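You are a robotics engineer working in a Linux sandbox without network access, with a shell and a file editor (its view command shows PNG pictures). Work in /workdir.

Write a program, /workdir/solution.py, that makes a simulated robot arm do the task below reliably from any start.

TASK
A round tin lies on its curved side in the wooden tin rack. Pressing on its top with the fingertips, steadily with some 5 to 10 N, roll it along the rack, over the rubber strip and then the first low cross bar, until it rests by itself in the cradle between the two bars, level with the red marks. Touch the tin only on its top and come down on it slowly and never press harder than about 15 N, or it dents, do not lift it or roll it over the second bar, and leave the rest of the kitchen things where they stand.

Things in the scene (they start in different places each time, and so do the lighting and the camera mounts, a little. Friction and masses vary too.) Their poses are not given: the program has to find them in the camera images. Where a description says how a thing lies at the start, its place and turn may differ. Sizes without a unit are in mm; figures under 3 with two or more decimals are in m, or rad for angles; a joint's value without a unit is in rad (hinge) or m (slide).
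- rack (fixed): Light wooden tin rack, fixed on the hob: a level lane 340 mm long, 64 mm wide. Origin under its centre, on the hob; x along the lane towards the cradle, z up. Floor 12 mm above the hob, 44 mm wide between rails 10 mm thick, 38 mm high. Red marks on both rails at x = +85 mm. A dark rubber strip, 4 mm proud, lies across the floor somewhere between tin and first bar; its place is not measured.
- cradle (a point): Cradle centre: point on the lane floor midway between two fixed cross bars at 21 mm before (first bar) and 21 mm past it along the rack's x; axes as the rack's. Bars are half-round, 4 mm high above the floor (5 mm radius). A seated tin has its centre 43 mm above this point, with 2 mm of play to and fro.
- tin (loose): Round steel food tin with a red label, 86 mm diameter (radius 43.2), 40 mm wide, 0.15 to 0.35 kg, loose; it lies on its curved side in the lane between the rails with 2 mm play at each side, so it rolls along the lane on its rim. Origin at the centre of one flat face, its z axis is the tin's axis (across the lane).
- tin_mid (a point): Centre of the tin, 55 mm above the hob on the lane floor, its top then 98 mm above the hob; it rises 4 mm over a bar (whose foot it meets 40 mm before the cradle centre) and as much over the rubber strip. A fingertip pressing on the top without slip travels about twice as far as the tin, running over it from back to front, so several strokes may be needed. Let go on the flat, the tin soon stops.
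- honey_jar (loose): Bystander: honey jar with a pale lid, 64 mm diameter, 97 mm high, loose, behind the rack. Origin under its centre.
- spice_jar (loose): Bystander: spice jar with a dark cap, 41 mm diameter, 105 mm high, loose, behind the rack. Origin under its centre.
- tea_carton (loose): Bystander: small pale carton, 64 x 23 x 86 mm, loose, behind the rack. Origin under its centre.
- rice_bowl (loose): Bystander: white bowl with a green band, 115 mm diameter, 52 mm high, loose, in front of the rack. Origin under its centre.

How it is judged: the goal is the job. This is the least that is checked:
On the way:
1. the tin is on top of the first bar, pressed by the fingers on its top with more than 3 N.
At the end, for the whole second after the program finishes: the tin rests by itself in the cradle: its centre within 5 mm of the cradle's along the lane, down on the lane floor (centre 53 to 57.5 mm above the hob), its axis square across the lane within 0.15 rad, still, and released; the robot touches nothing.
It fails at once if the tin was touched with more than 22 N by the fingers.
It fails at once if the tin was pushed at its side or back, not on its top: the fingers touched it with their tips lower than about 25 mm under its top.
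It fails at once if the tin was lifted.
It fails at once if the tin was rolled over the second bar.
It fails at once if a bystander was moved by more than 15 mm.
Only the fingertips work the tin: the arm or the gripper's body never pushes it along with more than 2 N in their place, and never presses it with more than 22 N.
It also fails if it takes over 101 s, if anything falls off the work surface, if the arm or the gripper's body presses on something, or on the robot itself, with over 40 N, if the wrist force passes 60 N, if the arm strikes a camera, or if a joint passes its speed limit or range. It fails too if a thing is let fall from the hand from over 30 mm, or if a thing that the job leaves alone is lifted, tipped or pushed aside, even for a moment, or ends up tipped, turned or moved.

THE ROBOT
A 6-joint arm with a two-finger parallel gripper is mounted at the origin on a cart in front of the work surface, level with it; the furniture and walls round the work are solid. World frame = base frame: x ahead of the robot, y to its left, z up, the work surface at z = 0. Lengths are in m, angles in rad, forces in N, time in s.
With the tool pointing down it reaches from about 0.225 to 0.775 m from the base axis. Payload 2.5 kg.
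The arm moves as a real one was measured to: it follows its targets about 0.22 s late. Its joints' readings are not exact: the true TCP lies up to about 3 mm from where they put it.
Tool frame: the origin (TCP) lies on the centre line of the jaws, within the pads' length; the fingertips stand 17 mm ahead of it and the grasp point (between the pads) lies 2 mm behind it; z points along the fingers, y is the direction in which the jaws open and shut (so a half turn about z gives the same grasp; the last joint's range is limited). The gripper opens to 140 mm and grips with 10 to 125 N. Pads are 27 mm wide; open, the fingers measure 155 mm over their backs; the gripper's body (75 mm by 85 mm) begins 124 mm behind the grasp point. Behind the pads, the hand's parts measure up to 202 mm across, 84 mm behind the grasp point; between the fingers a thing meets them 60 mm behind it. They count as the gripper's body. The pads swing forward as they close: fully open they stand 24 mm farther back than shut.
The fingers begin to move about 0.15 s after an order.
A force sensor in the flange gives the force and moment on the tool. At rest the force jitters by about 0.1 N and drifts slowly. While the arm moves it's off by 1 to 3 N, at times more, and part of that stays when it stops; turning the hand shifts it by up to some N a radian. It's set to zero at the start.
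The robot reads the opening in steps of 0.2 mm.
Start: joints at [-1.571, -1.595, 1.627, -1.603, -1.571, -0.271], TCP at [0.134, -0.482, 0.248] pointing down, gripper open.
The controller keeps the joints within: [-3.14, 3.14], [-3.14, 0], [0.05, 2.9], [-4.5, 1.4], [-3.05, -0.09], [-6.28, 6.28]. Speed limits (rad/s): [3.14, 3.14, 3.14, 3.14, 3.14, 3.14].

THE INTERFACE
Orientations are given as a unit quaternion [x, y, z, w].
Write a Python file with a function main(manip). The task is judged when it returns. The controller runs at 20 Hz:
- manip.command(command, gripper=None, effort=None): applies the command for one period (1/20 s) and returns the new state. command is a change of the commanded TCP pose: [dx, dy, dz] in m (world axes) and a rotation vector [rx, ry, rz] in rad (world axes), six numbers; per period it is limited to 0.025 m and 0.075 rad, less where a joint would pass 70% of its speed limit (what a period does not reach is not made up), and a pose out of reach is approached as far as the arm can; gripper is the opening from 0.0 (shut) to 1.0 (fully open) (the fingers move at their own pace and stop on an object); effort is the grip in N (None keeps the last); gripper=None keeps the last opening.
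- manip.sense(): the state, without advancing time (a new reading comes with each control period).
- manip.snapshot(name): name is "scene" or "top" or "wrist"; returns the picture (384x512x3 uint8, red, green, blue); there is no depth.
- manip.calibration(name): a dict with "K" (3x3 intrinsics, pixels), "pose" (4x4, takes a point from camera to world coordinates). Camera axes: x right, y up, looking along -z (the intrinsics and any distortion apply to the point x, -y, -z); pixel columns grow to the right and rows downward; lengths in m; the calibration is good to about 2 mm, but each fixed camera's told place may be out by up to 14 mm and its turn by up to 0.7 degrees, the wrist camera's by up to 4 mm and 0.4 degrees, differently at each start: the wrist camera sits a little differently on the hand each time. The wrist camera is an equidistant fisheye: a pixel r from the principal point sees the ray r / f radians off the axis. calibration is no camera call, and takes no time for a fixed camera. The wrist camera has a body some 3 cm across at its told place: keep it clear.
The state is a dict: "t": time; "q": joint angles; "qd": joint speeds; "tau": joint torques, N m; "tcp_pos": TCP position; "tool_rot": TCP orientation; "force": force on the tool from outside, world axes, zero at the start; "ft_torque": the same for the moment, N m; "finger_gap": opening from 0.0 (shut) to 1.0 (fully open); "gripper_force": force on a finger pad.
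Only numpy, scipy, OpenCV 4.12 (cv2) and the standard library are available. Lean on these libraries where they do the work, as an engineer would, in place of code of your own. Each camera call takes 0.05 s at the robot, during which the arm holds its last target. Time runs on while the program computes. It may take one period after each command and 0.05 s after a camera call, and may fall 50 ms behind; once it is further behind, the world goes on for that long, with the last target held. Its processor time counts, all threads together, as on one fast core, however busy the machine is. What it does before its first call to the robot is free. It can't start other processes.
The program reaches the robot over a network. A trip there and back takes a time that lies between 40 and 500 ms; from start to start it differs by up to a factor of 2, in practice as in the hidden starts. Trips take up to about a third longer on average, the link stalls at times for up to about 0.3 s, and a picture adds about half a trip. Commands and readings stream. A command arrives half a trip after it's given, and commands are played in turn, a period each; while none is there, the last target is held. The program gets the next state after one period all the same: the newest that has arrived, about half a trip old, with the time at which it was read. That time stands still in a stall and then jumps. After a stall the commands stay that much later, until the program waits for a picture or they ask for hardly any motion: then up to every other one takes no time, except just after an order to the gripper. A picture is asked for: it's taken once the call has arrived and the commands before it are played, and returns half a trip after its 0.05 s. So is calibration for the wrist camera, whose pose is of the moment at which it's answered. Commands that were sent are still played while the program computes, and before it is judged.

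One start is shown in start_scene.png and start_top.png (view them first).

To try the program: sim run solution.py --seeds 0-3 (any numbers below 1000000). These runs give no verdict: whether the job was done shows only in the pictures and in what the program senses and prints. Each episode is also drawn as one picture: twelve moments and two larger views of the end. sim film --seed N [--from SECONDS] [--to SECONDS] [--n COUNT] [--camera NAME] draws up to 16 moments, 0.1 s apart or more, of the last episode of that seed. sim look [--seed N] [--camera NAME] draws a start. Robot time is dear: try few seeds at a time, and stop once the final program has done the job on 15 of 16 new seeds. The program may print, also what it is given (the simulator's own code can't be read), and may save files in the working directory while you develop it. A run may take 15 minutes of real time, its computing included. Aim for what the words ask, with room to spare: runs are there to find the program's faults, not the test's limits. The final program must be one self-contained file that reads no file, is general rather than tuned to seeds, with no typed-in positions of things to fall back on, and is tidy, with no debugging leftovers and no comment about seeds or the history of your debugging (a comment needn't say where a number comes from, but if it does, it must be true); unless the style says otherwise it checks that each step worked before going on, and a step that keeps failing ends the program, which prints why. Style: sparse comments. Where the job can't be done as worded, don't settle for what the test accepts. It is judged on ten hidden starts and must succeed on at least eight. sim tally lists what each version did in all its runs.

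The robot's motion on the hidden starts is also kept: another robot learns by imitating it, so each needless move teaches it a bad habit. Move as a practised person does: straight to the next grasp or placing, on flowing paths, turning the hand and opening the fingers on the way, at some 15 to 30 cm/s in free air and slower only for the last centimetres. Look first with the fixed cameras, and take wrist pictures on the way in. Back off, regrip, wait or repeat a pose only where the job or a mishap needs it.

View /workdir/start_scene.png

View /workdir/start_top.png

```bash
cd /workdir; ls -la; sim --help; nproc; python3 -c "import cv2,scipy,numpy;print(cv2.__version__,scipy.__version__,numpy.__version__)"
```

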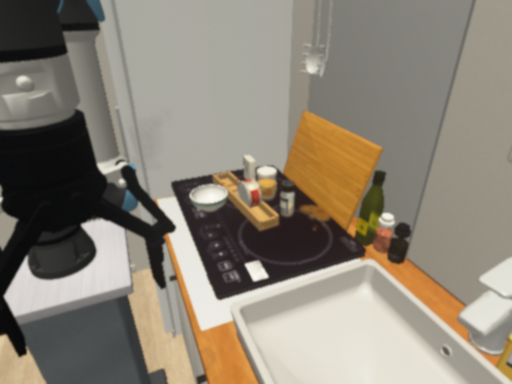

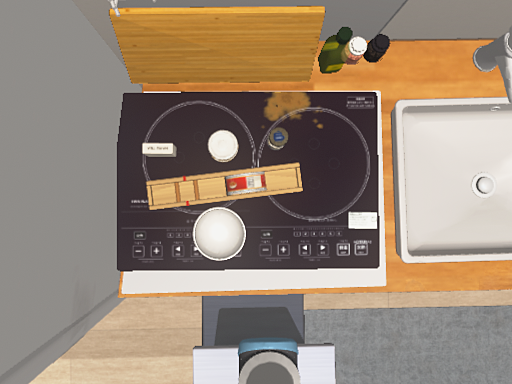

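```text
total 464
drwxr-xr-x  3 agent agent   4096 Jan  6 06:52 .
drwxr-xr-x 23 root  root    4096 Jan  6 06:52 ..
drwxr-xr-x  2 agent agent   4096 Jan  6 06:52 pics
-rw-r--r--  1 agent agent 214398 Jan  1  1970 start_scene.png
-rw-r--r--  1 agent agent 242263 Jan  1  1970 start_top.png
usage: sim [-h] {run,look,film,tally} ...

positional arguments:
  {run,look,film,tally}

options:
  -h, --help            show this help message and exit
4
4.12.0 1.16.1 2.3.5
```

```bash
cd /workdir; for c in run look film tally; do sim $c --help; done; for s in 0 1 2 3 4 5; do sim look --seed $s --camera top; done; sim look --seed 0 --camera wrist; ls pics
```

```text
usage: sim run [-h] [--seeds SEEDS] [--film] program

positional arguments:
  program

options:
  -h, --help     show this help message and exit
  --seeds SEEDS
  --film
usage: sim look [-h] [--seed SEED] [--camera CAMERA]

options:
  -h, --help       show this help message and exit
  --seed SEED
  --camera CAMERA
usage: sim film [-h] [--seed SEED] [--from START] [--to STOP] [--n N]
                [--camera CAMERA]

options:
  -h, --help       show this help message and exit
  --seed SEED
  --from START
  --to STOP
  --n N
  --camera CAMERA
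usage: sim tally [-h] [program]

positional arguments:
  program

options:
  -h, --help  show this help message and exit
picture: /workdir/pics/look_1.png
picture: /workdir/pics/look_2.png
picture: /workdir/pics/look_3.png
picture: /workdir/pics/look_4.png
picture: /workdir/pics/look_5.png
picture: /workdir/pics/look_6.png
picture: /workdir/pics/look_7.png
look_1.png
look_2.png
look_3.png
look_4.png
look_5.png
look_6.png
look_7.png
```

```bash
cd /workdir; python3 -c "
import cv2,numpy as np
im=[cv2.imread(f'pics/look_{i}.png') for i in range(1,8)]
print([i.shape for i in im])
cv2.imwrite('m.png',np.vstack([np.hstack(im[:3]),np.hstack(im[3:6])]))
"
```

View /workdir/m.png

View /workdir/pics/look_7.png

```text
[(384, 512, 3), (384, 512, 3), (384, 512, 3), (384, 512, 3), (384, 512, 3), (384, 512, 3), (384, 512, 3)]
```

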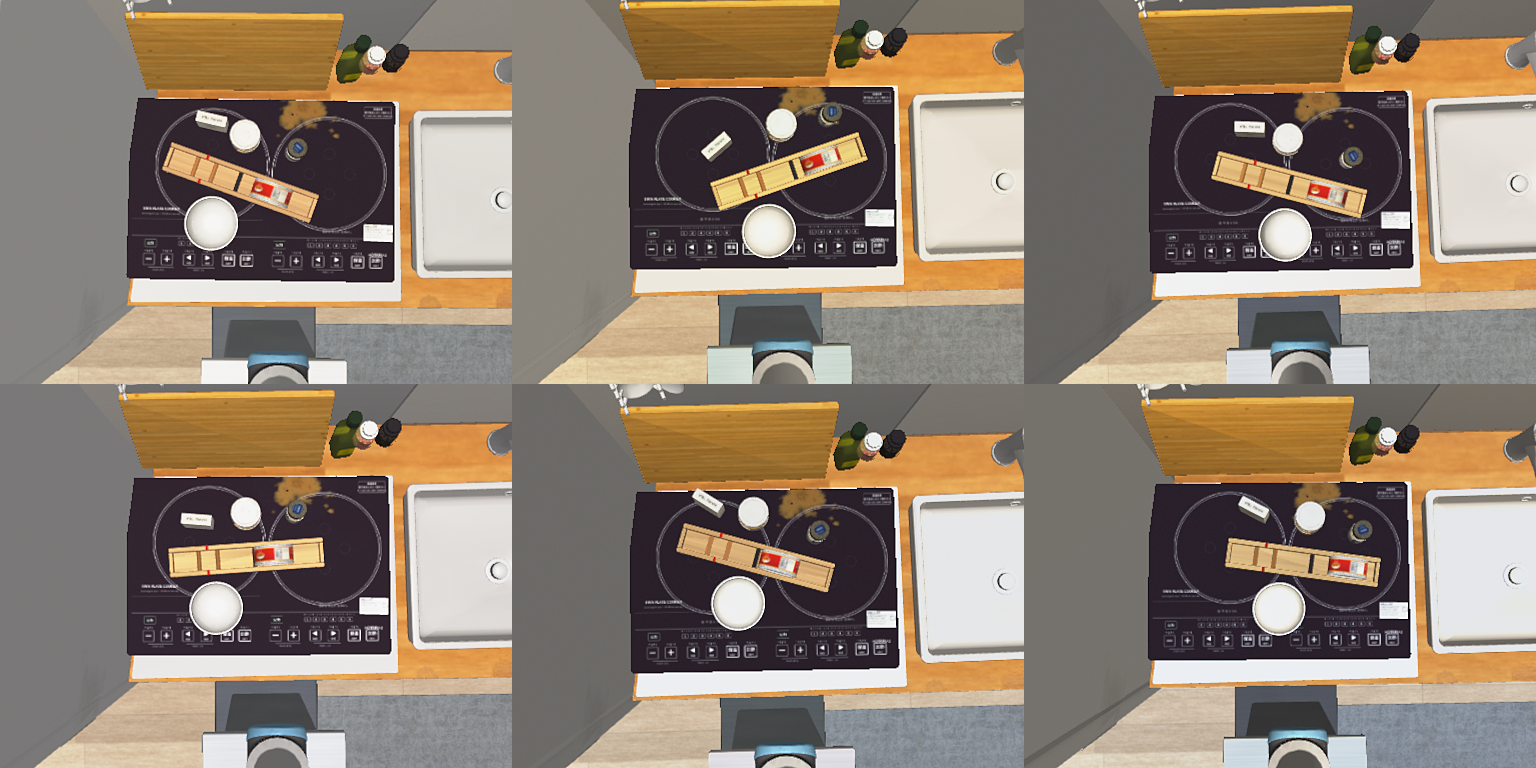

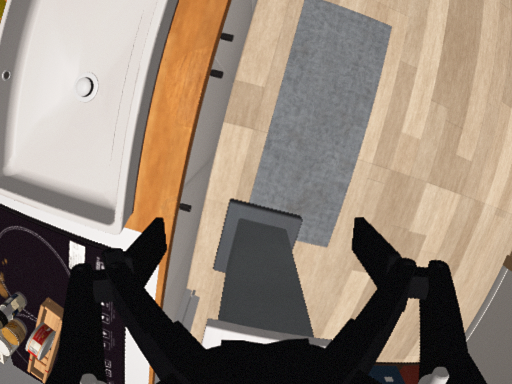

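```bash
cd /workdir; mkdir -p d; cat > probe.py <<'E'
import numpy as np, cv2, pickle, time, os
def main(m):
    np.set_printoptions(precision=4,suppress=True)
    s=m.sense(); print(s)
    D={}
    for n in ('top','scene','wrist'):
        c=m.calibration(n); print(n,c); D[n]=(m.snapshot(n),c); print(m.sense()['t'])
    D['s']=s
    pickle.dump(D,open('d/p_%d.pkl'%len(os.listdir('d')),'wb'))
    for i in range(30):
        s=m.command([0,0,0,0,0,0],gripper=0.0); print(round(s['t'],3),s['finger_gap'],s['force'],s['tcp_pos'])
    cv2.imwrite('closed.png',m.snapshot('wrist')[...,::-1])
E
sim run probe.py --seeds 0; ls d pics
```

```text
seed 0: ran (4.0 s)
  peaks (forces smoothed over 0.04 s; joint_speed as a share of its limit): {'wrist_N': 0.31, 'joint_speed': 0.0}
  printed:
    {'t': 0.0, 'q': array([-1.5713, -1.5945,  1.6272, -1.6035, -1.5708, -0.2713]), 'qd': array([ 0.0003, -0.0002, -0.0011,  0.0002, -0.0008, -0.0001]), 'tau': array([  0.006 , -22.5474, -23.705 ,  -2.6451,  -0.0026,   0.0033]), 'tcp_pos': array([ 0.1338, -0.4818,  0.2482]), 'tool_rot': array([ 0.7961, -0.6052, -0.    ,  0.    ]), 'force': array([0., 0., 0.]), 'ft_torque': array([-0.    , -0.0006,  0.0003]), 'gripper_force': 0.0, 'finger_gap': 0.9997499999999999}
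    top {'K': array([[619.4557,   0.    , 247.2298],
           [  0.    , 619.4557, 179.1948],
           [  0.    ,   0.    ,   1.    ]]), 'pose': array([[-0.003 ,  0.9985, -0.0549,  0.4769],
           [-1.    , -0.0029,  0.001 ,  0.0627],
           [ 0.0008,  0.0549,  0.9985,  1.3799],
           [ 0.    ,  0.    ,  0.    ,  1.    ]])}
    0.175
    scene {'K': array([[335.9267,   0.    , 251.7344],
           [  0.    , 335.9267, 192.9463],
           [  0.    ,   0.    ,   1.    ]]), 'pose': array([[ 0.9186,  0.2068, -0.3368,  0.1839],
           [-0.3938,  0.4062, -0.8246, -0.7958],
           [-0.0337,  0.8901,  0.4546,  0.5265],
           [ 0.    ,  0.    ,  0.    ,  1.    ]])}
    0.45
    wrist {'K': array([[297.3186,   0.    , 255.7626],
           [  0.    , 297.3186, 188.8797],
           [  0.    ,   0.    ,   1.    ]]), 'pose': array([[-0.9637,  0.2588,  0.0657,  0.1589],
           [-0.267 , -0.9339, -0.2379, -0.5625],
           [-0.0002, -0.2468,  0.9691,  0.4551],
           [ 0.    ,  0.    ,  0.    ,  1.    ]])}
    0.8417
    0.917 0.9997499999999999 [0.1223 0.1819 0.0878] [ 0.1338 -0.4818  0.2482]
    0.942 0.9997499999999999 [-0.1    -0.3289  0.0754] [ 0.1338 -0.4818  0.2482]
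    0.992 0.9997499999999999 [0.0611 0.0149 0.0589] [ 0.1338 -0.4818  0.2482]
    1.058 0.9997499999999999 [-0.1499 -0.077  -0.1418] [ 0.1338 -0.4818  0.2482]
    1.117 0.9997499999999999 [-0.0689  0.1841 -0.0288] [ 0.1338 -0.4818  0.2482]
    1.158 0.9831428571428571 [-0.0231 -0.3509 -0.275 ] [ 0.1338 -0.4818  0.2482]
    1.192 0.928892857142857 [-0.1312 -0.2437 -0.2464] [ 0.1338 -0.4818  0.2482]
    1.267 0.7960357142857142 [ 0.2421  0.0243 -0.5223] [ 0.1338 -0.4818  0.2482]
    1.308 0.7218571428571428 [ 0.0726 -0.0048  0.0201] [ 0.1338 -0.4818  0.2482]
    1.367 0.6177857142857142 [-0.1378  0.2434 -0.0191] [ 0.1338 -0.4818  0.2482]
    1.392 0.572392857142857 [-0.2546 -0.1883 -0.1196] [ 0.1338 -0.4818  0.2482]
    1.458 0.45392857142857135 [-0.0002 -0.1444 -0.3824] [ 0.1338 -0.4818  0.2482]
    1.492 0.39414285714285713 [ 0.0366 -0.1772 -0.1878] [ 0.1338 -0.4818  0.2482]
    1.55 0.29007142857142854 [ 0.1681 -0.1964 -0.0743] [ 0.1338 -0.4818  0.2482]
    1.608 0.186 [0.1341 0.001  0.1114] [ 0.1338 -0.4818  0.2482]
    1.65 0.11071428571428571 [0.0861 0.2217 0.1078] [ 0.1338 -0.4818  0.2482]
    1.683 0.05203571428571428 [-0.0076  0.1966  0.0348] [ 0.1338 -0.4818  0.2482]
    1.742 0.001107142857142857 [ 0.0376 -0.0226  0.2929] [ 0.1338 -0.4818  0.2482]
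    1.808 0.0 [0.1942 0.0828 0.0348] [ 0.1338 -0.4818  0.2482]
    1.833 0.0 [ 0.0973 -0.1421 -0.1586] [ 0.1338 -0.4818  0.2482]
    1.908 0.0 [ 0.1327 -0.1098 -0.0357] [ 0.1338 -0.4818  0.2482]
    1.958 0.0 [ 0.1147 -0.1402  0.0057] [ 0.1338 -0.4818  0.2482]
    1.992 0.0 [0.1349 0.1532 0.0321] [ 0.1338 -0.4818  0.2482]
    2.058 0.0 [0.1603 0.1014 0.0586] [ 0.1338 -0.4818  0.2482]
    2.1 0.0 [ 0.1679 -0.0878  0.0236] [ 0.1338 -0.4818  0.2482]
    2.158 0.0 [0.0036 0.1281 0.0221] [ 0.1338 -0.4818  0.2482]
    2.208 0.0 [-0.1678  0.1001  0.064 ] [ 0.1338 -0.4818  0.2482]
    2.267 0.0 [ 0.1045 -0.1718  0.1279] [ 0.1338 -0.4818  0.2482]
    2.3 0.0 [ 0.0123  0.0398 -0.0833] [ 0.1338 -0.4818  0.2482]
    2.358 0.0 [ 0.1218  0.2697 -0.0748] [ 0.1338 -0.4818  0.2482]
seed 0 drawn, picture: /workdir/pics/film_1_0.png
1 run
d:
p_0.pkl

pics:
film_1_0.png
look_1.png
look_2.png
look_3.png
look_4.png
look_5.png
look_6.png
look_7.png
```

View /workdir/closed.png

View /workdir/pics/film_1_0.png

```bash
cd /workdir; python3 -c "
import cv2,numpy as np
a=cv2.imread('pics/look_1.png')[110:260,150:340];b=cv2.imread('pics/look_2.png')[100:250,180:370]
cv2.imwrite('m.png',cv2.resize(np.hstack([a,b]),None,fx=4,fy=4,interpolation=cv2.INTER_CUBIC))
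"
```

View /workdir/m.png

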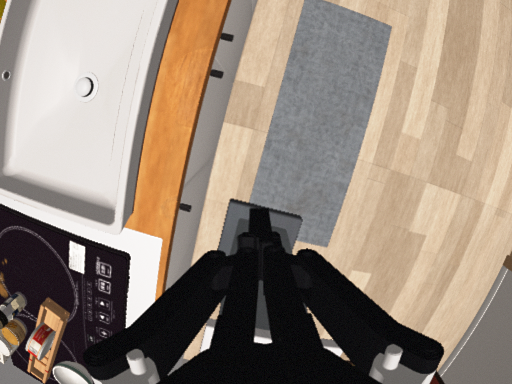

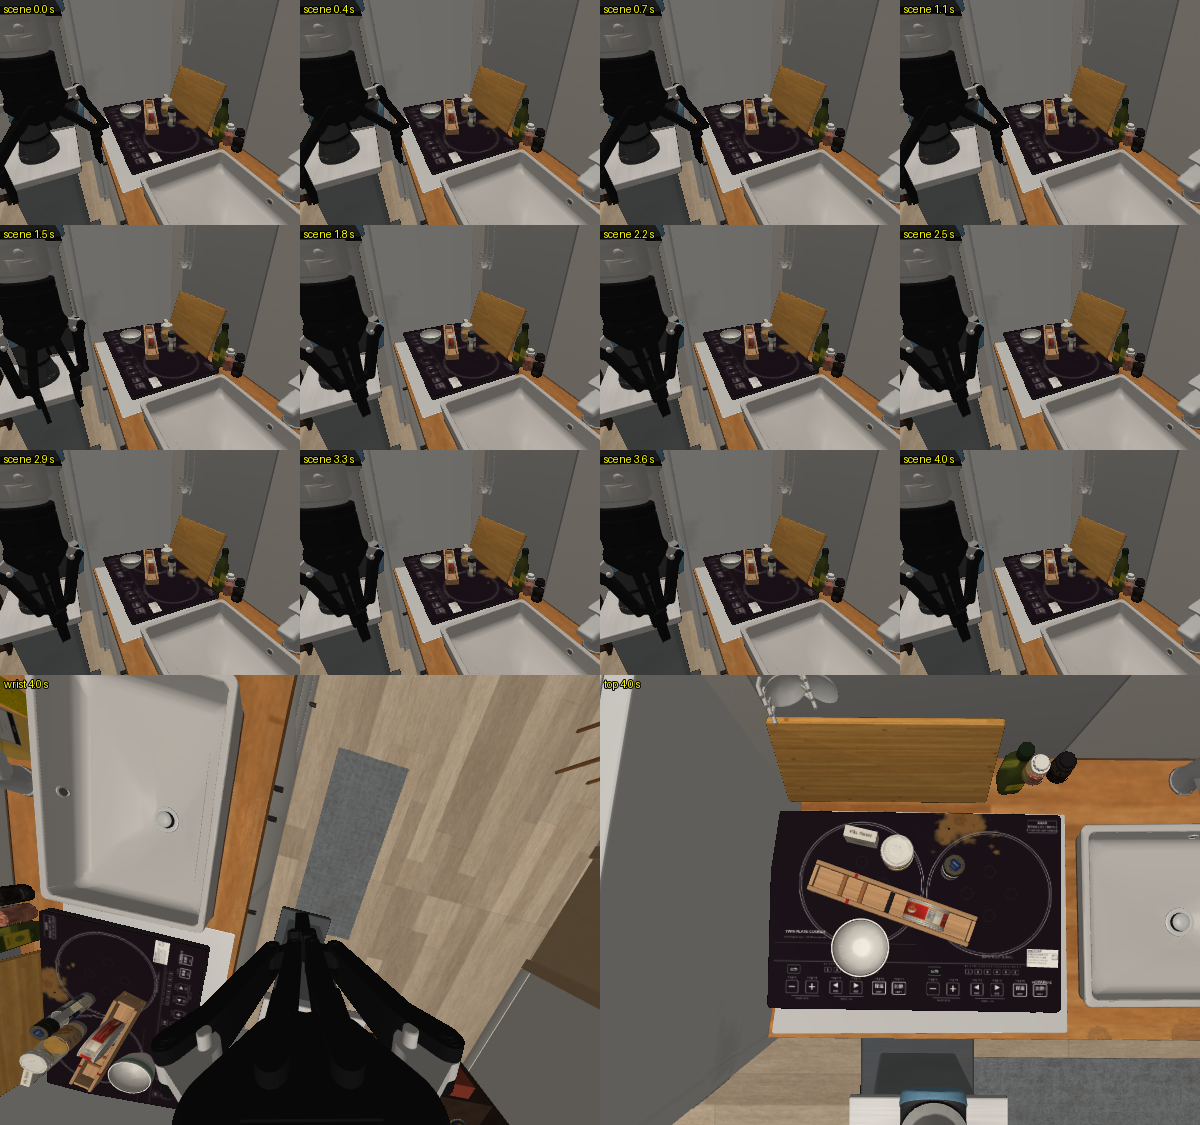

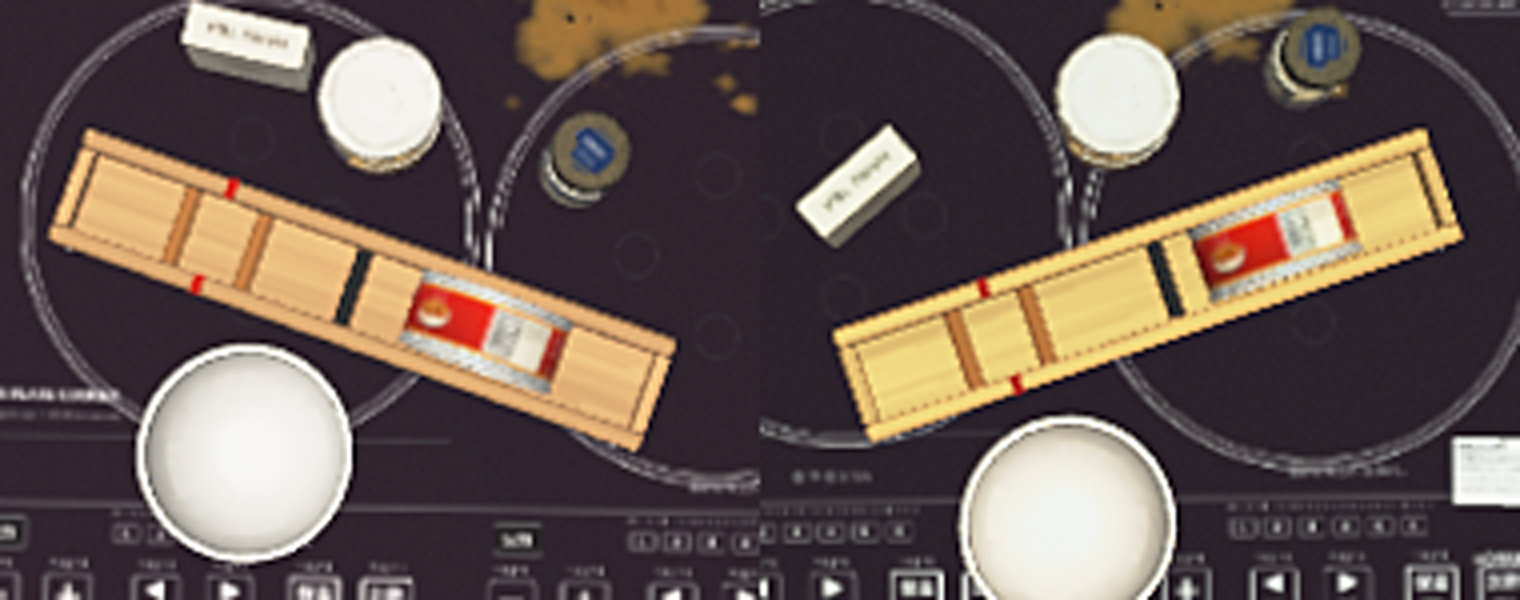

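```bash
cd /workdir; cat > lib0.py <<'E'
import numpy as np, cv2, pickle, os
from scipy.spatial.transform import Rotation as Rot
def project(cam,P,fish=False):
    T=cam['pose'];K=cam['K']
    p=(P-T[:3,3])@T[:3,:3]*[1,-1,-1]
    if fish:
        r=np.hypot(p[...,0],p[...,1])+1e-12; k=np.arctan2(r,p[...,2])/r
    else: k=1/p[...,2]
    return np.stack([K[0,0]*p[...,0]*k+K[0,2],K[1,1]*p[...,1]*k+K[1,2]],-1)
def sample(img,cam,P,fish=False):
    uv=project(cam,P,fish).astype(np.float32)
    return cv2.remap(img,uv[...,0],uv[...,1],cv2.INTER_LINEAR)
def rough(img,cam):
    xs=np.arange(.25,.75,.002);ys=np.arange(-.3,.35,.002)
    X,Y=np.meshgrid(xs,ys,indexing='ij');P=np.stack([X,Y,0*X+.038],-1)
    v=sample(img,cam,P);h=cv2.cvtColor(v,cv2.COLOR_RGB2HSV)
    m=((h[...,0]>8)&(h[...,0]<32)&(h[...,1]>60)&(h[...,2]>130)).astype(np.uint8)
    n,l=cv2.connectedComponents(cv2.morphologyEx(m,cv2.MORPH_CLOSE,np.ones((3,3))))
    best=None
    for i in range(1,n):
        p=P[l==i][:,:2].astype(np.float32)*1000
        c,s,a=cv2.minAreaRect(p); 
        if s[0]<s[1]: s=s[::-1];a+=90
        e=abs(s[0]-340)+2*abs(s[1]-64)
        if best is None or e<best[0]: best=(e,np.array(c)/1000,np.radians(a)%np.pi)
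    e,c,a=best; u=np.array([np.cos(a),np.sin(a),0]); w=np.array([-u[1],u[0],0])
    s=np.arange(-.15,.1,.001)
    P=np.r_[c,.055]+s[None,:,None]*u+np.array([-.017,.017])[:,None,None]*w
    h=cv2.cvtColor(sample(img,cam,P),cv2.COLOR_RGB2HSV)
    g=(h[...,1]<60).mean(0); k=np.convolve(g,np.ones(86),'same')
    return c,a,s[k>k.max()-.6].mean(),e
class Arm:
    def __init__(s,m):
        s.m=m;s.st=m.sense();s.p=s.st['tcp_pos'].copy();s.R=Rot.from_quat(s.st['tool_rot']);s.log=[];s.tag=''
    def step(s,p,R=None,g=None):
        R=s.R if R is None else R
        s.st=s.m.command(np.r_[p-s.p,(R*s.R.inv()).as_rotvec()],gripper=g);s.p=np.array(p);s.R=R
        s.log.append(dict(s.st,cmd=s.p.copy(),tag=s.tag));return s.st
    def move(s,p,R=None,T=2,g=None,via=None):
        p0=s.p;R0=s.R;R=R0 if R is None else R;rv=(R*R0.inv()).as_rotvec();n=int(T*20)
        via=(p0+p)/2 if via is None else via
        for i in range(1,n+1):
            u=i/n;u=u*u*(3-2*u)
            s.step((1-u)**2*p0+2*u*(1-u)*via+u*u*p,Rot.from_rotvec(rv*u)*R0,g)
    def wait(s,n,g=None):
        for i in range(n): s.step(s.p,g=g)
E
cat lib0.py > probe.py; cat >> probe.py <<'E'
def main(m):
    np.set_printoptions(precision=4,suppress=True)
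    A=Arm(m);D={'pics':[]}
    def pic(n):
        D['pics'].append((n,m.snapshot(n),m.calibration(n),m.sense()))
    pic('top');pic('scene');pic('wrist')
    c,a,s,e=rough(*D['pics'][0][1:3]);print(c,a,s,e)
    u=np.array([np.cos(a),np.sin(a),0]);z=np.array([0,0,1.])
    R0=A.R.as_matrix();print(R0, R0.T@(D['pics'][2][2]['pose'][:3,3]-A.p))
    x=-u; R=Rot.from_matrix(np.c_[x,np.cross(-z,x),-z])
    top=np.r_[c,.0984+.017]+s*u
    try:
        A.tag='go';A.move(top+.07*z,R,3.5,via=np.array([.45,-.3,.25]));A.wait(12);pic('wrist')
        A.move(top+.07*z+.08*u,R,1);A.wait(12);pic('wrist')
        A.move(top+.02*z,R,1.5,g=0);A.wait(12);pic('wrist');pic('scene')
        A.tag='zero';A.wait(10)
        f0=np.mean([l['force'] for l in A.log[-8:]],0)
        A.tag='down'
        for i in range(400):
            st=A.step(A.p-z*(.0003 if i<30 else .0001))
            if st['force'][2]-f0[2]>2.5:break
        A.tag='hold';A.wait(25)
        for k in range(4):
            if A.st['force'][2]-f0[2]>10:break
            A.step(A.p-z*.0004);A.wait(20)
        pic('wrist')
        A.tag='up'
        for k in range(5):
            A.step(A.p+z*.0004);A.wait(20)
        A.move(A.p+.02*z,T=1);A.wait(10)
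    finally:
        D['log']=A.log
        pickle.dump(D,open('d/p_%d.pkl'%len(os.listdir('d')),'wb'))
E
python3 -c "
from lib0 import *
D=pickle.load(open('d/p_0.pkl','rb'));print(rough(*D['top']))
R=Rot.from_quat(D['s']['tool_rot']).as_matrix();print(R.T@(D['wrist'][1]['pose'][:3,3]-D['s']['tcp_pos']))"
```

```text
(array([0.54464966, 0.07703648]), np.float64(1.2220252883287024), np.float64(-0.06949999999999992), 2.5801849365234375)
[ 0.084553   -0.00265239 -0.20687552]
```

```bash
cd /workdir; sim run probe.py --seeds 0; cat > pl.py <<'E'
import pickle,sys,numpy as np,cv2
D=pickle.load(open(sys.argv[1],'rb'))
im=[p[1][...,::-1] for p in D['pics'][3:]]
while len(im)%3: im.append(im[0]*0)
cv2.imwrite('m.png',np.vstack([np.hstack(im[i:i+3]) for i in range(0,len(im),3)]))
np.set_printoptions(precision=2,suppress=True,linewidth=200)
for i,l in enumerate(D['log']):
    if i%3==0: print(l['tag'],round(l['t'],2),l['cmd']*1000,(l['tcp_pos']-l['cmd'])*1000,l['force'],l['tau'][:4],round(l['finger_gap'],3))
E
python3 pl.py d/p_1.pkl; python3 -c "import matplotlib"
```

View /workdir/m.png

```text
seed 0: ran (28.34 s)
  peaks (forces smoothed over 0.04 s; joint_speed as a share of its limit): {'wrist_N': 13.73, 'joint_speed': 0.27}
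  printed:
    [0.5446 0.077 ] 1.2220252883287024 -0.06949999999999992 2.5801849365234375
    [[ 0.2675 -0.9636 -0.    ]
     [-0.9636 -0.2675 -0.    ]
     [ 0.      0.     -1.    ]] [ 0.0846 -0.0027 -0.2069]
seed 0 drawn, picture: /workdir/pics/film_2_0.png
1 run
go 0.88 [ 134.14 -481.57  248.2 ] [-0.38 -0.22 -0.  ] [0.07 0.19 0.07] [ -0.   -22.56 -23.72  -2.64] 1.0
go 1.04 [ 139.69 -478.35  248.23] [-5.93 -3.43 -0.03] [-0.1  -0.07  0.24] [  0.09 -22.61 -23.67  -2.63] 1.0
go 1.18 [ 151.27 -471.5   248.25] [-17.04 -10.01  -0.05] [-0.06 -0.42 -0.13] [  0.54 -22.79 -23.6   -2.62] 1.0
go 1.35 [ 168.04 -461.25  248.19] [-29.97 -18.06  -0.  ] [-0.83 -0.42 -0.36] [  1.59 -23.22 -23.39  -2.61] 1.0
go 1.48 [ 189.08 -447.76  247.98] [-44.02 -27.48   0.22] [-0.87 -0.2  -0.26] [  1.67 -22.99 -23.4   -2.6 ] 1.0
go 1.64 [ 213.45 -431.19  247.51] [-53.27 -35.03   0.68] [ 0.33 -0.4   0.77] [  1.5  -22.38 -23.49  -2.6 ] 1.0
go 1.77 [ 240.21 -411.71  246.67] [-63.7  -44.37   1.36] [-0.48  0.43 -0.38] [  1.35 -21.8  -23.68  -2.63] 1.0
go 1.95 [ 268.45 -389.49  245.4 ] [-65.86 -49.56   2.28] [ 1.08  0.02 -0.6 ] [  1.08 -20.91 -23.64  -2.61] 1.0
go 2.09 [ 297.3  -364.74  243.61] [-70.71 -57.52   3.46] [ 0.31 -0.24 -0.61] [  0.89 -20.26 -23.69  -2.62] 1.0
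go 2.25 [ 325.99 -337.71  241.24] [-70.51 -62.78   4.7 ] [ 0.75 -0.57  0.56] [  0.65 -19.66 -23.73  -2.62] 1.0
go 2.39 [ 353.84 -308.69  238.28] [-71.49 -69.84   6.25] [ 0.67 -1.12 -0.77] [  0.46 -19.22 -23.77  -2.62] 1.0
go 2.55 [ 380.26 -278.03  234.71] [-67.64 -73.34   7.57] [ 1.51 -0.88 -0.25] [  0.25 -18.98 -23.75  -2.64] 1.0
go 2.7 [ 404.79 -246.15  230.59] [-64.01 -77.29   9.02] [ 1.7  -0.23 -1.13] [  0.07 -18.91 -23.74  -2.63] 1.0
go 2.84 [ 427.08 -213.53  225.97] [-60.74 -81.85  10.57] [ 2.01 -1.36 -0.23] [ -0.09 -19.   -23.72  -2.62] 1.0
go 2.99 [ 446.91 -180.7   220.94] [-55.09 -83.55  11.8 ] [ 2.25 -2.15 -0.19] [ -0.25 -19.27 -23.72  -2.62] 1.0
go 3.15 [ 464.17 -148.27  215.63] [-47.66 -82.05  12.47] [ 3.21 -1.14 -0.73] [ -0.35 -19.81 -23.73  -2.63] 1.0
go 3.3 [ 478.82 -116.88  210.21] [-41.35 -80.78  13.14] [ 3.19 -1.88 -0.84] [ -0.53 -20.24 -23.65  -2.63] 1.0
go 3.43 [490.96 -87.24 204.84] [-36.96 -81.45  13.96] [ 3.13 -1.54  0.36] [ -0.66 -20.79 -23.63  -2.61] 1.0
go 3.6 [500.74 -60.08 199.73] [-28.94 -73.16  13.16] [ 3.05 -2.15 -1.35] [ -0.78 -21.57 -23.6   -2.62] 1.0
go 3.75 [508.33 -36.17 195.08] [-23.23 -66.64  12.46] [ 4.01 -1.91 -0.84] [ -0.91 -22.31 -23.57  -2.62] 1.0
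go 3.9 [513.96 -16.28 191.12] [-18.   -58.22  11.23] [ 4.44 -2.62 -1.03] [ -1.05 -23.06 -23.53  -2.62] 1.0
go 4.04 [517.85  -1.18 188.06] [-13.71 -49.21   9.72] [ 4.38 -2.25  0.22] [ -1.21 -23.74 -23.48  -2.63] 1.0
go 4.17 [520.13   8.39 186.09] [-10.02 -39.01   7.83] [ 4.56 -2.9  -0.16] [ -1.34 -24.37 -23.45  -2.61] 1.0
go 4.34 [520.9   11.72 185.4 ] [ -5.39 -22.46   4.62] [ 4.05 -2.79 -0.84] [ -1.54 -24.83 -23.34  -2.62] 1.0
go 4.5 [520.9   11.72 185.4 ] [-2.18 -9.43  1.92] [ 4.99 -2.7  -0.17] [ -1.65 -25.48 -23.37  -2.63] 1.0
go 4.64 [520.9   11.72 185.4 ] [-0.75 -3.23  0.65] [ 4.81 -2.84 -0.31] [ -1.28 -25.56 -23.34  -2.63] 1.0
go 4.79 [520.9   11.72 185.4 ] [-0.21 -0.89  0.18] [ 4.52 -2.98 -0.36] [ -0.43 -25.37 -23.31  -2.64] 1.0
go 4.94 [520.9   11.72 185.4 ] [-0.05 -0.23  0.05] [ 4.77 -2.78 -0.22] [ -0.13 -25.3  -23.31  -2.64] 1.0
go 5.52 [522.56  16.29 185.4 ] [-1.66 -4.57 -0.  ] [ 4.38 -3.12 -0.27] [ -0.   -25.27 -23.32  -2.64] 1.0
go 5.64 [526.8   27.96 185.4 ] [ -5.83 -16.06   0.01] [ 4.37 -3.12 -0.44] [  0.76 -25.   -23.55  -2.63] 1.0
go 5.79 [532.52  43.69 185.4 ] [-10.42 -28.73   0.01] [ 4.83 -3.61  0.02] [  1.57 -24.8  -23.83  -2.63] 1.0
go 5.96 [538.61  60.44 185.4 ] [-13.03 -36.1    0.02] [ 4.94 -3.28 -0.05] [  0.89 -25.46 -23.63  -2.65] 1.0
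go 6.11 [543.97  75.16 185.4 ] [-13.65 -37.99   0.03] [ 4.67 -2.85 -0.06] [  0.65 -25.97 -23.65  -2.63] 1.0
go 6.27 [547.47  84.8  185.4 ] [-11.23 -31.48   0.05] [ 4.1  -3.3  -0.49] [ -0.22 -27.2  -23.34  -2.63] 1.0
go 6.41 [548.24  86.9  185.4 ] [ -6.89 -19.52   0.04] [ 4.68 -2.88 -0.23] [ -0.95 -28.35 -22.99  -2.63] 1.0
go 6.57 [548.24  86.9  185.4 ] [-2.65 -7.59  0.06] [ 4.31 -2.97 -0.62] [ -1.72 -29.63 -22.58  -2.63] 1.0
go 6.71 [548.24  86.9  185.4 ] [-0.86 -2.43 -0.01] [ 5.08 -2.18 -0.29] [ -1.01 -29.45 -22.89  -2.63] 1.0
go 6.87 [548.24  86.9  185.4 ] [-0.22 -0.62 -0.01] [ 4.34 -2.4  -0.48] [ -0.28 -29.14 -23.21  -2.64] 1.0
go 7.4 [548.15  86.66 185.24] [0.09 0.24 0.17] [ 4.46 -2.67 -0.3 ] [  0.   -29.02 -23.32  -2.62] 1.0
go 7.58 [546.91  83.25 182.97] [1.33 3.65 2.43] [ 4.45 -2.5  -0.33] [ -0.03 -29.04 -23.29  -2.63] 1.0
go 7.72 [544.47  76.53 178.5 ] [3.63 9.93 6.62] [ 4.56 -2.27 -0.85] [ -0.65 -29.09 -22.63  -2.65] 0.914
go 7.87 [541.15  67.41 172.44] [ 6.1  16.7  11.11] [ 5.34 -2.19  0.13] [ -0.79 -28.99 -22.45  -2.65] 0.662
go 8.03 [537.29  56.79 165.37] [ 7.78 21.23 14.13] [ 5.02 -2.55 -0.22] [  0.18 -28.42 -23.47  -2.61] 0.364
go 8.18 [533.2   45.56 157.9 ] [ 9.42 25.67 17.1 ] [ 4.69 -1.85  0.14] [ -0.64 -28.26 -22.56  -2.67] 0.111
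go 8.31 [529.23  34.63 150.64] [10.48 28.49 18.98] [ 4.55 -2.39  0.35] [ -0.4  -27.84 -22.82  -2.64] 0.0
go 8.48 [525.69  24.91 144.17] [ 9.58 25.92 17.28] [ 5.13 -2.62  0.42] [ -0.07 -27.31 -23.06  -2.64] 0.0
go 8.61 [522.92  17.29 139.1 ] [ 9.06 24.48 16.33] [ 4.83 -3.11 -0.67] [  0.17 -26.94 -23.2   -2.62] 0.0
go 8.78 [521.25  12.68 136.04] [ 6.4  17.23 11.49] [ 5.76 -2.35 -0.  ] [  0.44 -26.54 -23.32  -2.62] 0.0
go 8.93 [520.9   11.72 135.4 ] [3.64 9.77 6.51] [ 3.93 -2.61 -0.05] [  0.71 -26.3  -23.43  -2.62] 0.0
go 9.08 [520.9   11.72 135.4 ] [1.46 3.9  2.6 ] [ 4.04 -2.98  0.06] [  0.97 -26.16 -23.53  -2.61] 0.0
go 9.23 [520.9   11.72 135.4 ] [0.43 1.17 0.77] [ 4.68 -2.46  0.02] [  0.53 -26.05 -23.1   -2.62] 0.0
go 9.37 [520.9   11.72 135.4 ] [0.14 0.37 0.24] [ 5.42 -2.31  0.05] [  0.17 -25.99 -22.77  -2.64] 0.0
zero 10.18 [520.9   11.72 135.4 ] [ 0.  0. -0.] [ 5.12 -2.58 -0.08] [ -0.01 -25.95 -22.6   -2.64] 0.0
zero 10.34 [520.9   11.72 135.4 ] [ 0.  0. -0.] [ 5.1  -2.54  0.06] [  0.   -25.96 -22.61  -2.64] 0.0
zero 10.48 [520.9   11.72 135.4 ] [ 0.  0. -0.] [ 5.19 -2.52  0.13] [ -0.   -25.97 -22.6   -2.64] 0.0
zero 10.64 [520.9   11.72 135.4 ] [ 0. -0. -0.] [ 4.86 -2.63 -0.02] [ -0.   -25.97 -22.6   -2.63] 0.0
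down 10.79 [520.9   11.72 134.5 ] [ 0.  -0.   0.9] [ 4.98 -2.57 -0.01] [  0.01 -25.96 -22.59  -2.63] 0.0
down 10.95 [520.9   11.72 133.6 ] [0.01 0.   1.69] [ 5.12 -2.51  0.04] [ -0.01 -25.86 -22.49  -2.64] 0.0
down 11.08 [520.9   11.72 132.7 ] [0.01 0.   2.12] [ 5.03 -2.77 -0.38] [  0.01 -25.91 -22.54  -2.65] 0.0
down 11.24 [520.9   11.72 131.8 ] [0.01 0.   2.21] [ 4.74 -2.62 -0.53] [  0.   -25.96 -22.56  -2.64] 0.0
down 11.38 [520.9   11.72 130.9 ] [ 0.01 -0.    2.28] [ 4.25 -2.65 -0.22] [ -0.01 -25.99 -22.55  -2.64] 0.0
down 11.53 [520.9   11.72 130.  ] [0.   0.   2.34] [ 4.62 -2.58 -0.29] [ -0.01 -26.02 -22.54  -2.63] 0.0
down 11.7 [520.9   11.72 129.1 ] [0.   0.01 2.19] [ 4.79 -2.6  -0.19] [ -0.01 -26.03 -22.53  -2.63] 0.0
down 11.82 [520.9   11.72 128.2 ] [ 0.   -0.    2.39] [ 5.12 -2.67 -0.27] [ -0.01 -26.03 -22.52  -2.64] 0.0
down 11.99 [520.9   11.72 127.3 ] [ 0.01 -0.    2.24] [ 5.39 -2.46 -0.06] [ -0.   -26.06 -22.51  -2.63] 0.0
down 12.12 [520.9   11.72 126.4 ] [0.  0.  2.4] [ 5.41 -2.55 -0.1 ] [ -0.   -26.07 -22.48  -2.63] 0.0
down 12.28 [520.9   11.72 126.1 ] [ 0.01 -0.01  1.7 ] [ 4.82 -2.44 -0.13] [  0.   -26.09 -22.45  -2.63] 0.0
down 12.44 [520.9   11.72 125.8 ] [ 0.   -0.    1.09] [ 4.56 -1.96  0.16] [  0.01 -26.19 -22.55  -2.63] 0.0
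down 12.6 [520.9   11.72 125.5 ] [-0.   -0.    0.82] [ 5.37 -2.29  0.26] [ -0.01 -26.15 -22.47  -2.63] 0.0
down 12.73 [520.9   11.72 125.2 ] [0.   0.   0.79] [ 4.78 -2.27  0.07] [  0.   -26.13 -22.42  -2.63] 0.0
down 12.89 [520.9   11.72 124.9 ] [0.   0.   0.75] [ 5.08 -2.41  0.22] [  0.02 -26.13 -22.43  -2.63] 0.0
down 13.05 [520.9   11.72 124.6 ] [ 0.   -0.    0.73] [ 5.25 -2.55  0.28] [ -0.01 -26.13 -22.42  -2.64] 0.0
down 13.18 [520.9   11.72 124.3 ] [0.   0.   0.76] [ 5.15 -2.33  0.3 ] [ -0.01 -26.13 -22.39  -2.64] 0.0
down 13.34 [520.9   11.72 124.  ] [-0.    0.    0.74] [ 4.82 -2.53  0.31] [ -0.01 -26.14 -22.41  -2.64] 0.0
down 13.49 [520.9   11.72 123.7 ] [-0.   -0.    0.74] [ 4.41 -2.42  0.25] [ -0.   -26.15 -22.39  -2.63] 0.0
down 13.62 [520.9   11.72 123.4 ] [0.   0.   0.78] [ 4.67 -2.73  0.14] [ -0.   -26.16 -22.39  -2.65] 0.0
down 13.8 [520.9   11.72 123.1 ] [ 0.   -0.    0.73] [ 4.73 -2.77  0.24] [  0.01 -26.17 -22.39  -2.63] 0.0
down 13.93 [520.9   11.72 122.8 ] [0.   0.   0.77] [ 4.73 -2.34  0.46] [  0.   -26.17 -22.38  -2.63] 0.0
down 14.09 [520.9   11.72 122.5 ] [ 0.   -0.    0.75] [ 4.56 -2.43  0.17] [  0.01 -26.17 -22.39  -2.64] 0.0
down 14.24 [520.9   11.72 122.2 ] [0.   0.   0.74] [ 4.66 -2.35  0.45] [ -0.   -26.19 -22.35  -2.63] 0.0
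down 14.39 [520.9   11.72 121.9 ] [0.   0.   0.75] [ 4.55 -2.46  0.22] [  0.01 -26.21 -22.35  -2.64] 0.0
down 14.53 [520.9   11.72 121.6 ] [0.   0.   0.77] [ 4.91 -2.61  0.55] [ -0.   -26.19 -22.35  -2.64] 0.0
down 14.7 [520.9   11.72 121.3 ] [-0.    0.    0.73] [ 4.76 -2.79  0.24] [ -0.01 -26.2  -22.35  -2.63] 0.0
down 14.85 [520.9   11.72 121.  ] [0.   0.   0.73] [ 4.69 -2.86  0.13] [  0.   -26.21 -22.34  -2.63] 0.0
down 14.99 [520.9   11.72 120.7 ] [0.   0.   0.76] [ 5.   -2.58  0.12] [  0.   -26.22 -22.33  -2.64] 0.0
down 15.14 [520.9   11.72 120.4 ] [-0.   -0.    0.76] [ 4.41 -2.55  0.05] [  0.   -26.21 -22.33  -2.63] 0.0
down 15.29 [520.9   11.72 120.1 ] [0.   0.   0.76] [ 4.6  -2.53  0.26] [  0.01 -26.22 -22.32  -2.63] 0.0
down 15.45 [520.9   11.72 119.8 ] [0.   0.   0.75] [ 4.81 -2.67  0.18] [ -0.   -26.22 -22.32  -2.64] 0.0
down 15.57 [520.9   11.72 119.5 ] [ 0.  -0.   0.8] [ 4.58 -3.15  0.4 ] [ -0.01 -26.26 -22.31  -2.64] 0.0
down 15.73 [520.9   11.72 119.2 ] [-0.    0.    0.78] [ 5.11 -2.69  0.13] [  0.   -26.25 -22.31  -2.64] 0.0
down 15.9 [520.9   11.72 118.9 ] [-0.    0.    0.74] [ 4.89 -2.64 -0.06] [  0.   -26.26 -22.3   -2.64] 0.0
down 16.04 [520.9   11.72 118.6 ] [-0.    0.    0.76] [ 4.88 -2.74  0.06] [ -0.   -26.26 -22.29  -2.63] 0.0
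down 16.2 [520.9   11.72 118.3 ] [0.   0.   0.75] [ 4.86 -2.58 -0.11] [  0.01 -26.26 -22.28  -2.64] 0.0
down 16.33 [520.9   11.72 118.  ] [ 0.   -0.    0.79] [ 4.52 -2.49  0.32] [  0.01 -26.27 -22.27  -2.64] 0.0
down 16.48 [520.9   11.72 117.7 ] [0.  0.  0.8] [ 4.75 -2.18  0.06] [ -0.01 -26.27 -22.28  -2.64] 0.0
down 16.65 [520.9   11.72 117.4 ] [ 0.   -0.    0.76] [ 4.73 -2.27  0.1 ] [  0.   -26.27 -22.26  -2.63] 0.0
down 16.8 [520.9   11.72 117.1 ] [0.   0.   0.75] [ 4.89 -2.31  0.05] [  0.01 -26.28 -22.27  -2.64] 0.0
down 16.93 [520.9   11.72 116.8 ] [-0.    0.    0.79] [ 5.07 -2.54 -0.09] [ -0.   -26.3  -22.25  -2.65] 0.0
down 17.1 [520.9   11.72 116.5 ] [0.   0.   0.75] [ 5.12 -2.31  0.2 ] [  0.01 -26.31 -22.26  -2.63] 0.0
down 17.25 [520.9   11.72 116.2 ] [0.   0.01 0.75] [ 4.42 -2.44  0.06] [  0.01 -26.3  -22.25  -2.64] 0.0
down 17.39 [520.9   11.72 115.9 ] [ 0.1  -0.02  0.89] [ 4.83 -2.9   2.8 ] [ -0.04 -25.   -21.17  -2.49] 0.0
hold 17.55 [520.9   11.72 115.9 ] [ 0.24 -0.04  0.8 ] [ 4.12 -2.7   5.43] [ -0.15 -23.48 -19.96  -2.36] 0.0
hold 17.69 [520.9   11.72 115.9 ] [ 0.35 -0.07  0.74] [ 3.47 -2.57  7.66] [ -0.21 -22.27 -19.02  -2.22] 0.0
hold 17.83 [520.9   11.72 115.9 ] [ 0.42 -0.07  0.72] [ 3.06 -2.28  8.63] [ -0.23 -21.81 -18.68  -2.2 ] 0.0
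hold 17.98 [520.9   11.72 115.9 ] [ 0.43 -0.08  0.72] [ 3.1  -2.21  9.2 ] [ -0.23 -21.68 -18.56  -2.19] 0.0
hold 18.13 [520.9   11.72 115.9 ] [ 0.44 -0.08  0.72] [ 3.21 -2.32  9.37] [ -0.24 -21.64 -18.55  -2.18] 0.0
hold 18.29 [520.9   11.72 115.9 ] [ 0.44 -0.08  0.71] [ 3.28 -2.28  9.12] [ -0.24 -21.66 -18.53  -2.19] 0.0
hold 18.38 [520.9   11.72 115.9 ] [ 0.45 -0.08  0.72] [ 3.06 -2.21  9.23] [ -0.25 -21.63 -18.51  -2.18] 0.0
hold 18.59 [520.9   11.72 115.9 ] [ 0.44 -0.08  0.71] [ 3.17 -2.35  9.37] [ -0.23 -21.64 -18.52  -2.18] 0.0
hold 18.72 [520.9   11.72 115.5 ] [ 0.44 -0.08  1.12] [ 3.19 -2.38  9.23] [ -0.25 -21.64 -18.52  -2.17] 0.0
hold 18.9 [520.9   11.72 115.5 ] [ 0.46 -0.08  1.11] [ 3.2  -2.42  9.61] [ -0.24 -21.33 -18.21  -2.15] 0.0
hold 19.02 [520.9   11.72 115.5 ] [ 0.54 -0.1   1.05] [ 3.02 -2.58 11.85] [ -0.29 -20.3  -17.45  -2.03] 0.0
hold 19.18 [520.9   11.72 115.5 ] [ 0.61 -0.11  1.04] [ 2.92 -2.07 12.89] [ -0.33 -19.8  -17.04  -1.98] 0.0
hold 19.35 [520.9   11.72 115.5 ] [ 0.63 -0.11  1.03] [ 2.86 -2.2  13.16] [ -0.34 -19.66 -16.94  -1.98] 0.0
hold 19.5 [520.9   11.72 115.5 ] [ 0.64 -0.12  1.03] [ 2.73 -2.24 13.25] [ -0.35 -19.62 -16.91  -1.98] 0.0
hold 19.64 [520.9   11.72 115.5 ] [ 0.64 -0.11  1.03] [ 2.78 -1.98 13.37] [ -0.32 -19.62 -16.92  -1.98] 0.0
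up 20.21 [520.9   11.72 115.9 ] [ 0.63 -0.12  0.62] [ 2.92 -2.06 13.13] [ -0.34 -19.64 -16.9   -1.97] 0.0
up 20.38 [520.9   11.72 115.9 ] [ 0.63 -0.12  0.66] [ 3.23 -2.44 12.02] [ -0.31 -20.18 -17.3   -1.95] 0.0
up 20.51 [520.9   11.72 115.9 ] [ 0.53 -0.1   0.7 ] [ 3.79 -2.3   9.92] [ -0.27 -21.18 -18.08  -2.08] 0.0
up 20.66 [520.9   11.72 115.9 ] [ 0.48 -0.09  0.72] [ 3.82 -2.36  9.09] [ -0.24 -21.55 -18.37  -2.12] 0.0
up 20.81 [520.9   11.72 115.9 ] [ 0.46 -0.08  0.72] [ 3.75 -2.37  8.96] [ -0.23 -21.64 -18.46  -2.12] 0.0
up 20.96 [520.9   11.72 115.9 ] [ 0.46 -0.08  0.72] [ 4.04 -2.37  9.13] [ -0.23 -21.66 -18.48  -2.12] 0.0
up 21.12 [520.9   11.72 115.9 ] [ 0.46 -0.08  0.72] [ 3.76 -2.47  8.98] [ -0.23 -21.67 -18.48  -2.13] 0.0
up 21.27 [520.9   11.72 116.3 ] [ 0.46 -0.08  0.32] [ 3.93 -2.23  9.05] [ -0.23 -21.68 -18.51  -2.13] 0.0
up 21.4 [520.9   11.72 116.3 ] [ 0.45 -0.08  0.33] [ 4.07 -2.18  8.85] [ -0.23 -21.84 -18.68  -2.12] 0.0
up 21.57 [520.9   11.72 116.3 ] [ 0.33 -0.06  0.39] [ 4.42 -2.27  5.81] [ -0.18 -23.18 -19.71  -2.31] 0.0
up 21.72 [520.9   11.72 116.3 ] [ 0.28 -0.05  0.41] [ 4.7  -2.32  5.13] [ -0.15 -23.5  -19.97  -2.33] 0.0
up 21.87 [520.9   11.72 116.3 ] [ 0.27 -0.04  0.42] [ 4.62 -2.3   5.1 ] [ -0.13 -23.58 -20.06  -2.34] 0.0
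up 22.01 [520.9   11.72 116.3 ] [ 0.27 -0.05  0.41] [ 4.48 -2.27  4.92] [ -0.13 -23.62 -20.07  -2.35] 0.0
up 22.15 [520.9   11.72 116.3 ] [ 0.26 -0.04  0.41] [ 4.19 -2.15  4.77] [ -0.14 -23.62 -20.07  -2.36] 0.0
up 22.15 [520.9   11.72 116.7 ] [ 0.26 -0.04  0.01] [ 4.19 -2.15  4.77] [ -0.14 -23.62 -20.07  -2.36] 0.0
up 22.47 [520.9   11.72 116.7 ] [ 0.26 -0.04  0.01] [ 4.35 -2.32  4.64] [ -0.14 -23.63 -20.07  -2.34] 0.0
up 22.62 [520.9   11.72 116.7 ] [ 0.21 -0.04  0.05] [ 4.56 -2.38  3.35] [ -0.1  -24.39 -20.72  -2.45] 0.0
up 22.75 [520.9   11.72 116.7 ] [ 0.13 -0.02  0.11] [ 4.98 -2.39  1.53] [ -0.06 -25.13 -21.29  -2.52] 0.0
up 22.92 [520.9   11.72 116.7 ] [ 0.1  -0.02  0.12] [ 5.01 -2.46  1.2 ] [ -0.05 -25.4  -21.51  -2.55] 0.0
up 23.06 [520.9   11.72 116.7 ] [ 0.09 -0.02  0.12] [ 4.87 -2.56  1.13] [ -0.03 -25.47 -21.57  -2.54] 0.0
up 23.22 [520.9   11.72 116.7 ] [ 0.09 -0.01  0.13] [ 4.96 -2.32  0.98] [ -0.04 -25.47 -21.58  -2.53] 0.0
up 23.37 [520.9   11.72 117.1 ] [ 0.09 -0.01 -0.27] [ 5.11 -2.44  1.34] [ -0.04 -25.49 -21.56  -2.54] 0.0
up 23.52 [520.9   11.72 117.1 ] [ 0.07 -0.01 -0.27] [ 4.96 -2.42  0.91] [ -0.04 -25.69 -21.8   -2.54] 0.0
up 23.64 [520.9   11.72 117.1 ] [ 0.    0.   -0.18] [ 5.12 -2.86 -0.57] [ -0.01 -26.33 -22.26  -2.64] 0.0
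up 23.81 [520.9   11.72 117.1 ] [ 0.    0.01 -0.05] [ 5.01 -2.78 -0.52] [  0.   -26.28 -22.23  -2.64] 0.0
up 23.98 [520.9   11.72 117.1 ] [ 0.    0.   -0.01] [ 4.98 -2.93 -0.68] [  0.   -26.3  -22.25  -2.63] 0.0
up 24.06 [520.9   11.72 117.1 ] [-0.   -0.   -0.01] [ 5.1  -2.89 -0.76] [ -0.01 -26.3  -22.26  -2.65] 0.0
up 24.06 [520.9   11.72 117.1 ] [-0.   -0.   -0.01] [ 5.1  -2.89 -0.76] [ -0.01 -26.3  -22.26  -2.65] 0.0
up 24.42 [520.9   11.72 117.5 ] [ 0.   0.  -0.4] [ 5.1  -2.77 -0.68] [ -0.01 -26.31 -22.27  -2.64] 0.0
up 24.5 [520.9   11.72 117.5 ] [-0.   0.  -0.4] [ 5.14 -2.99 -0.73] [ -0.01 -26.31 -22.26  -2.64] 0.0
up 24.71 [520.9   11.72 117.5 ] [-0.   -0.   -0.23] [ 4.9  -2.89 -0.67] [  0.01 -26.26 -22.2   -2.64] 0.0
up 24.86 [520.9   11.72 117.5 ] [ 0.    0.   -0.07] [ 5.13 -2.62 -0.58] [  0.01 -26.27 -22.22  -2.65] 0.0
up 25.02 [520.9   11.72 117.5 ] [ 0.    0.01 -0.02] [ 4.93 -2.68 -0.68] [ -0.   -26.29 -22.25  -2.63] 0.0
up 25.17 [520.9   11.72 117.5 ] [ 0. -0. -0.] [ 4.8  -2.64 -0.82] [  0.01 -26.29 -22.26  -2.63] 0.0
up 25.32 [520.9   11.72 117.5 ] [0. 0. 0.] [ 4.77 -2.51 -0.59] [  0.   -26.3  -22.26  -2.63] 0.0
up 25.44 [520.9   11.72 118.06] [ 0.   -0.   -0.56] [ 4.75 -2.67 -0.68] [ -0.   -26.28 -22.25  -2.62] 0.0
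up 25.61 [520.9   11.72 120.63] [-0.   -0.   -3.13] [ 4.93 -2.72 -0.62] [ -0.01 -26.32 -22.32  -2.64] 0.0
up 25.77 [520.9   11.72 124.54] [-0.03  0.01 -6.56] [ 4.86 -2.69 -0.09] [  0.03 -26.58 -22.62  -2.6 ] 0.0
up 25.78 [520.9   11.72 129.  ] [ -0.03   0.   -10.88] [ 4.89 -2.39 -0.18] [  0.01 -26.58 -22.63  -2.62] 0.0
up 26.05 [520.9   11.72 133.18] [  0.02  -0.   -10.77] [ 4.82 -2.56  0.32] [ -0.02 -25.77 -21.83  -2.65] 0.0
up 26.22 [520.9   11.72 136.29] [ -0.01  -0.   -11.54] [ 4.44 -2.65 -1.04] [  0.02 -26.5  -22.83  -2.63] 0.0
up 26.38 [520.9   11.72 137.5 ] [-0.   -0.   -9.13] [ 4.95 -3.14 -0.44] [ -0.   -26.13 -22.56  -2.64] 0.0
up 26.52 [520.9   11.72 137.5 ] [ 0.02 -0.01 -5.5 ] [ 4.58 -2.3  -0.39] [ -0.01 -25.87 -22.34  -2.63] 0.0
up 26.68 [520.9   11.72 137.5 ] [ 0.04 -0.01 -2.22] [ 4.61 -2.5  -0.73] [ -0.02 -25.64 -22.18  -2.65] 0.0
up 26.82 [520.9   11.72 137.5 ] [ 0.03 -0.   -0.73] [ 4.96 -3.02 -0.43] [ -0.02 -25.72 -22.34  -2.66] 0.0
Traceback (most recent call last):
  File "<string>", line 1, in <module>
    import matplotlib
ModuleNotFoundError: No module named 'matplotlib'
```

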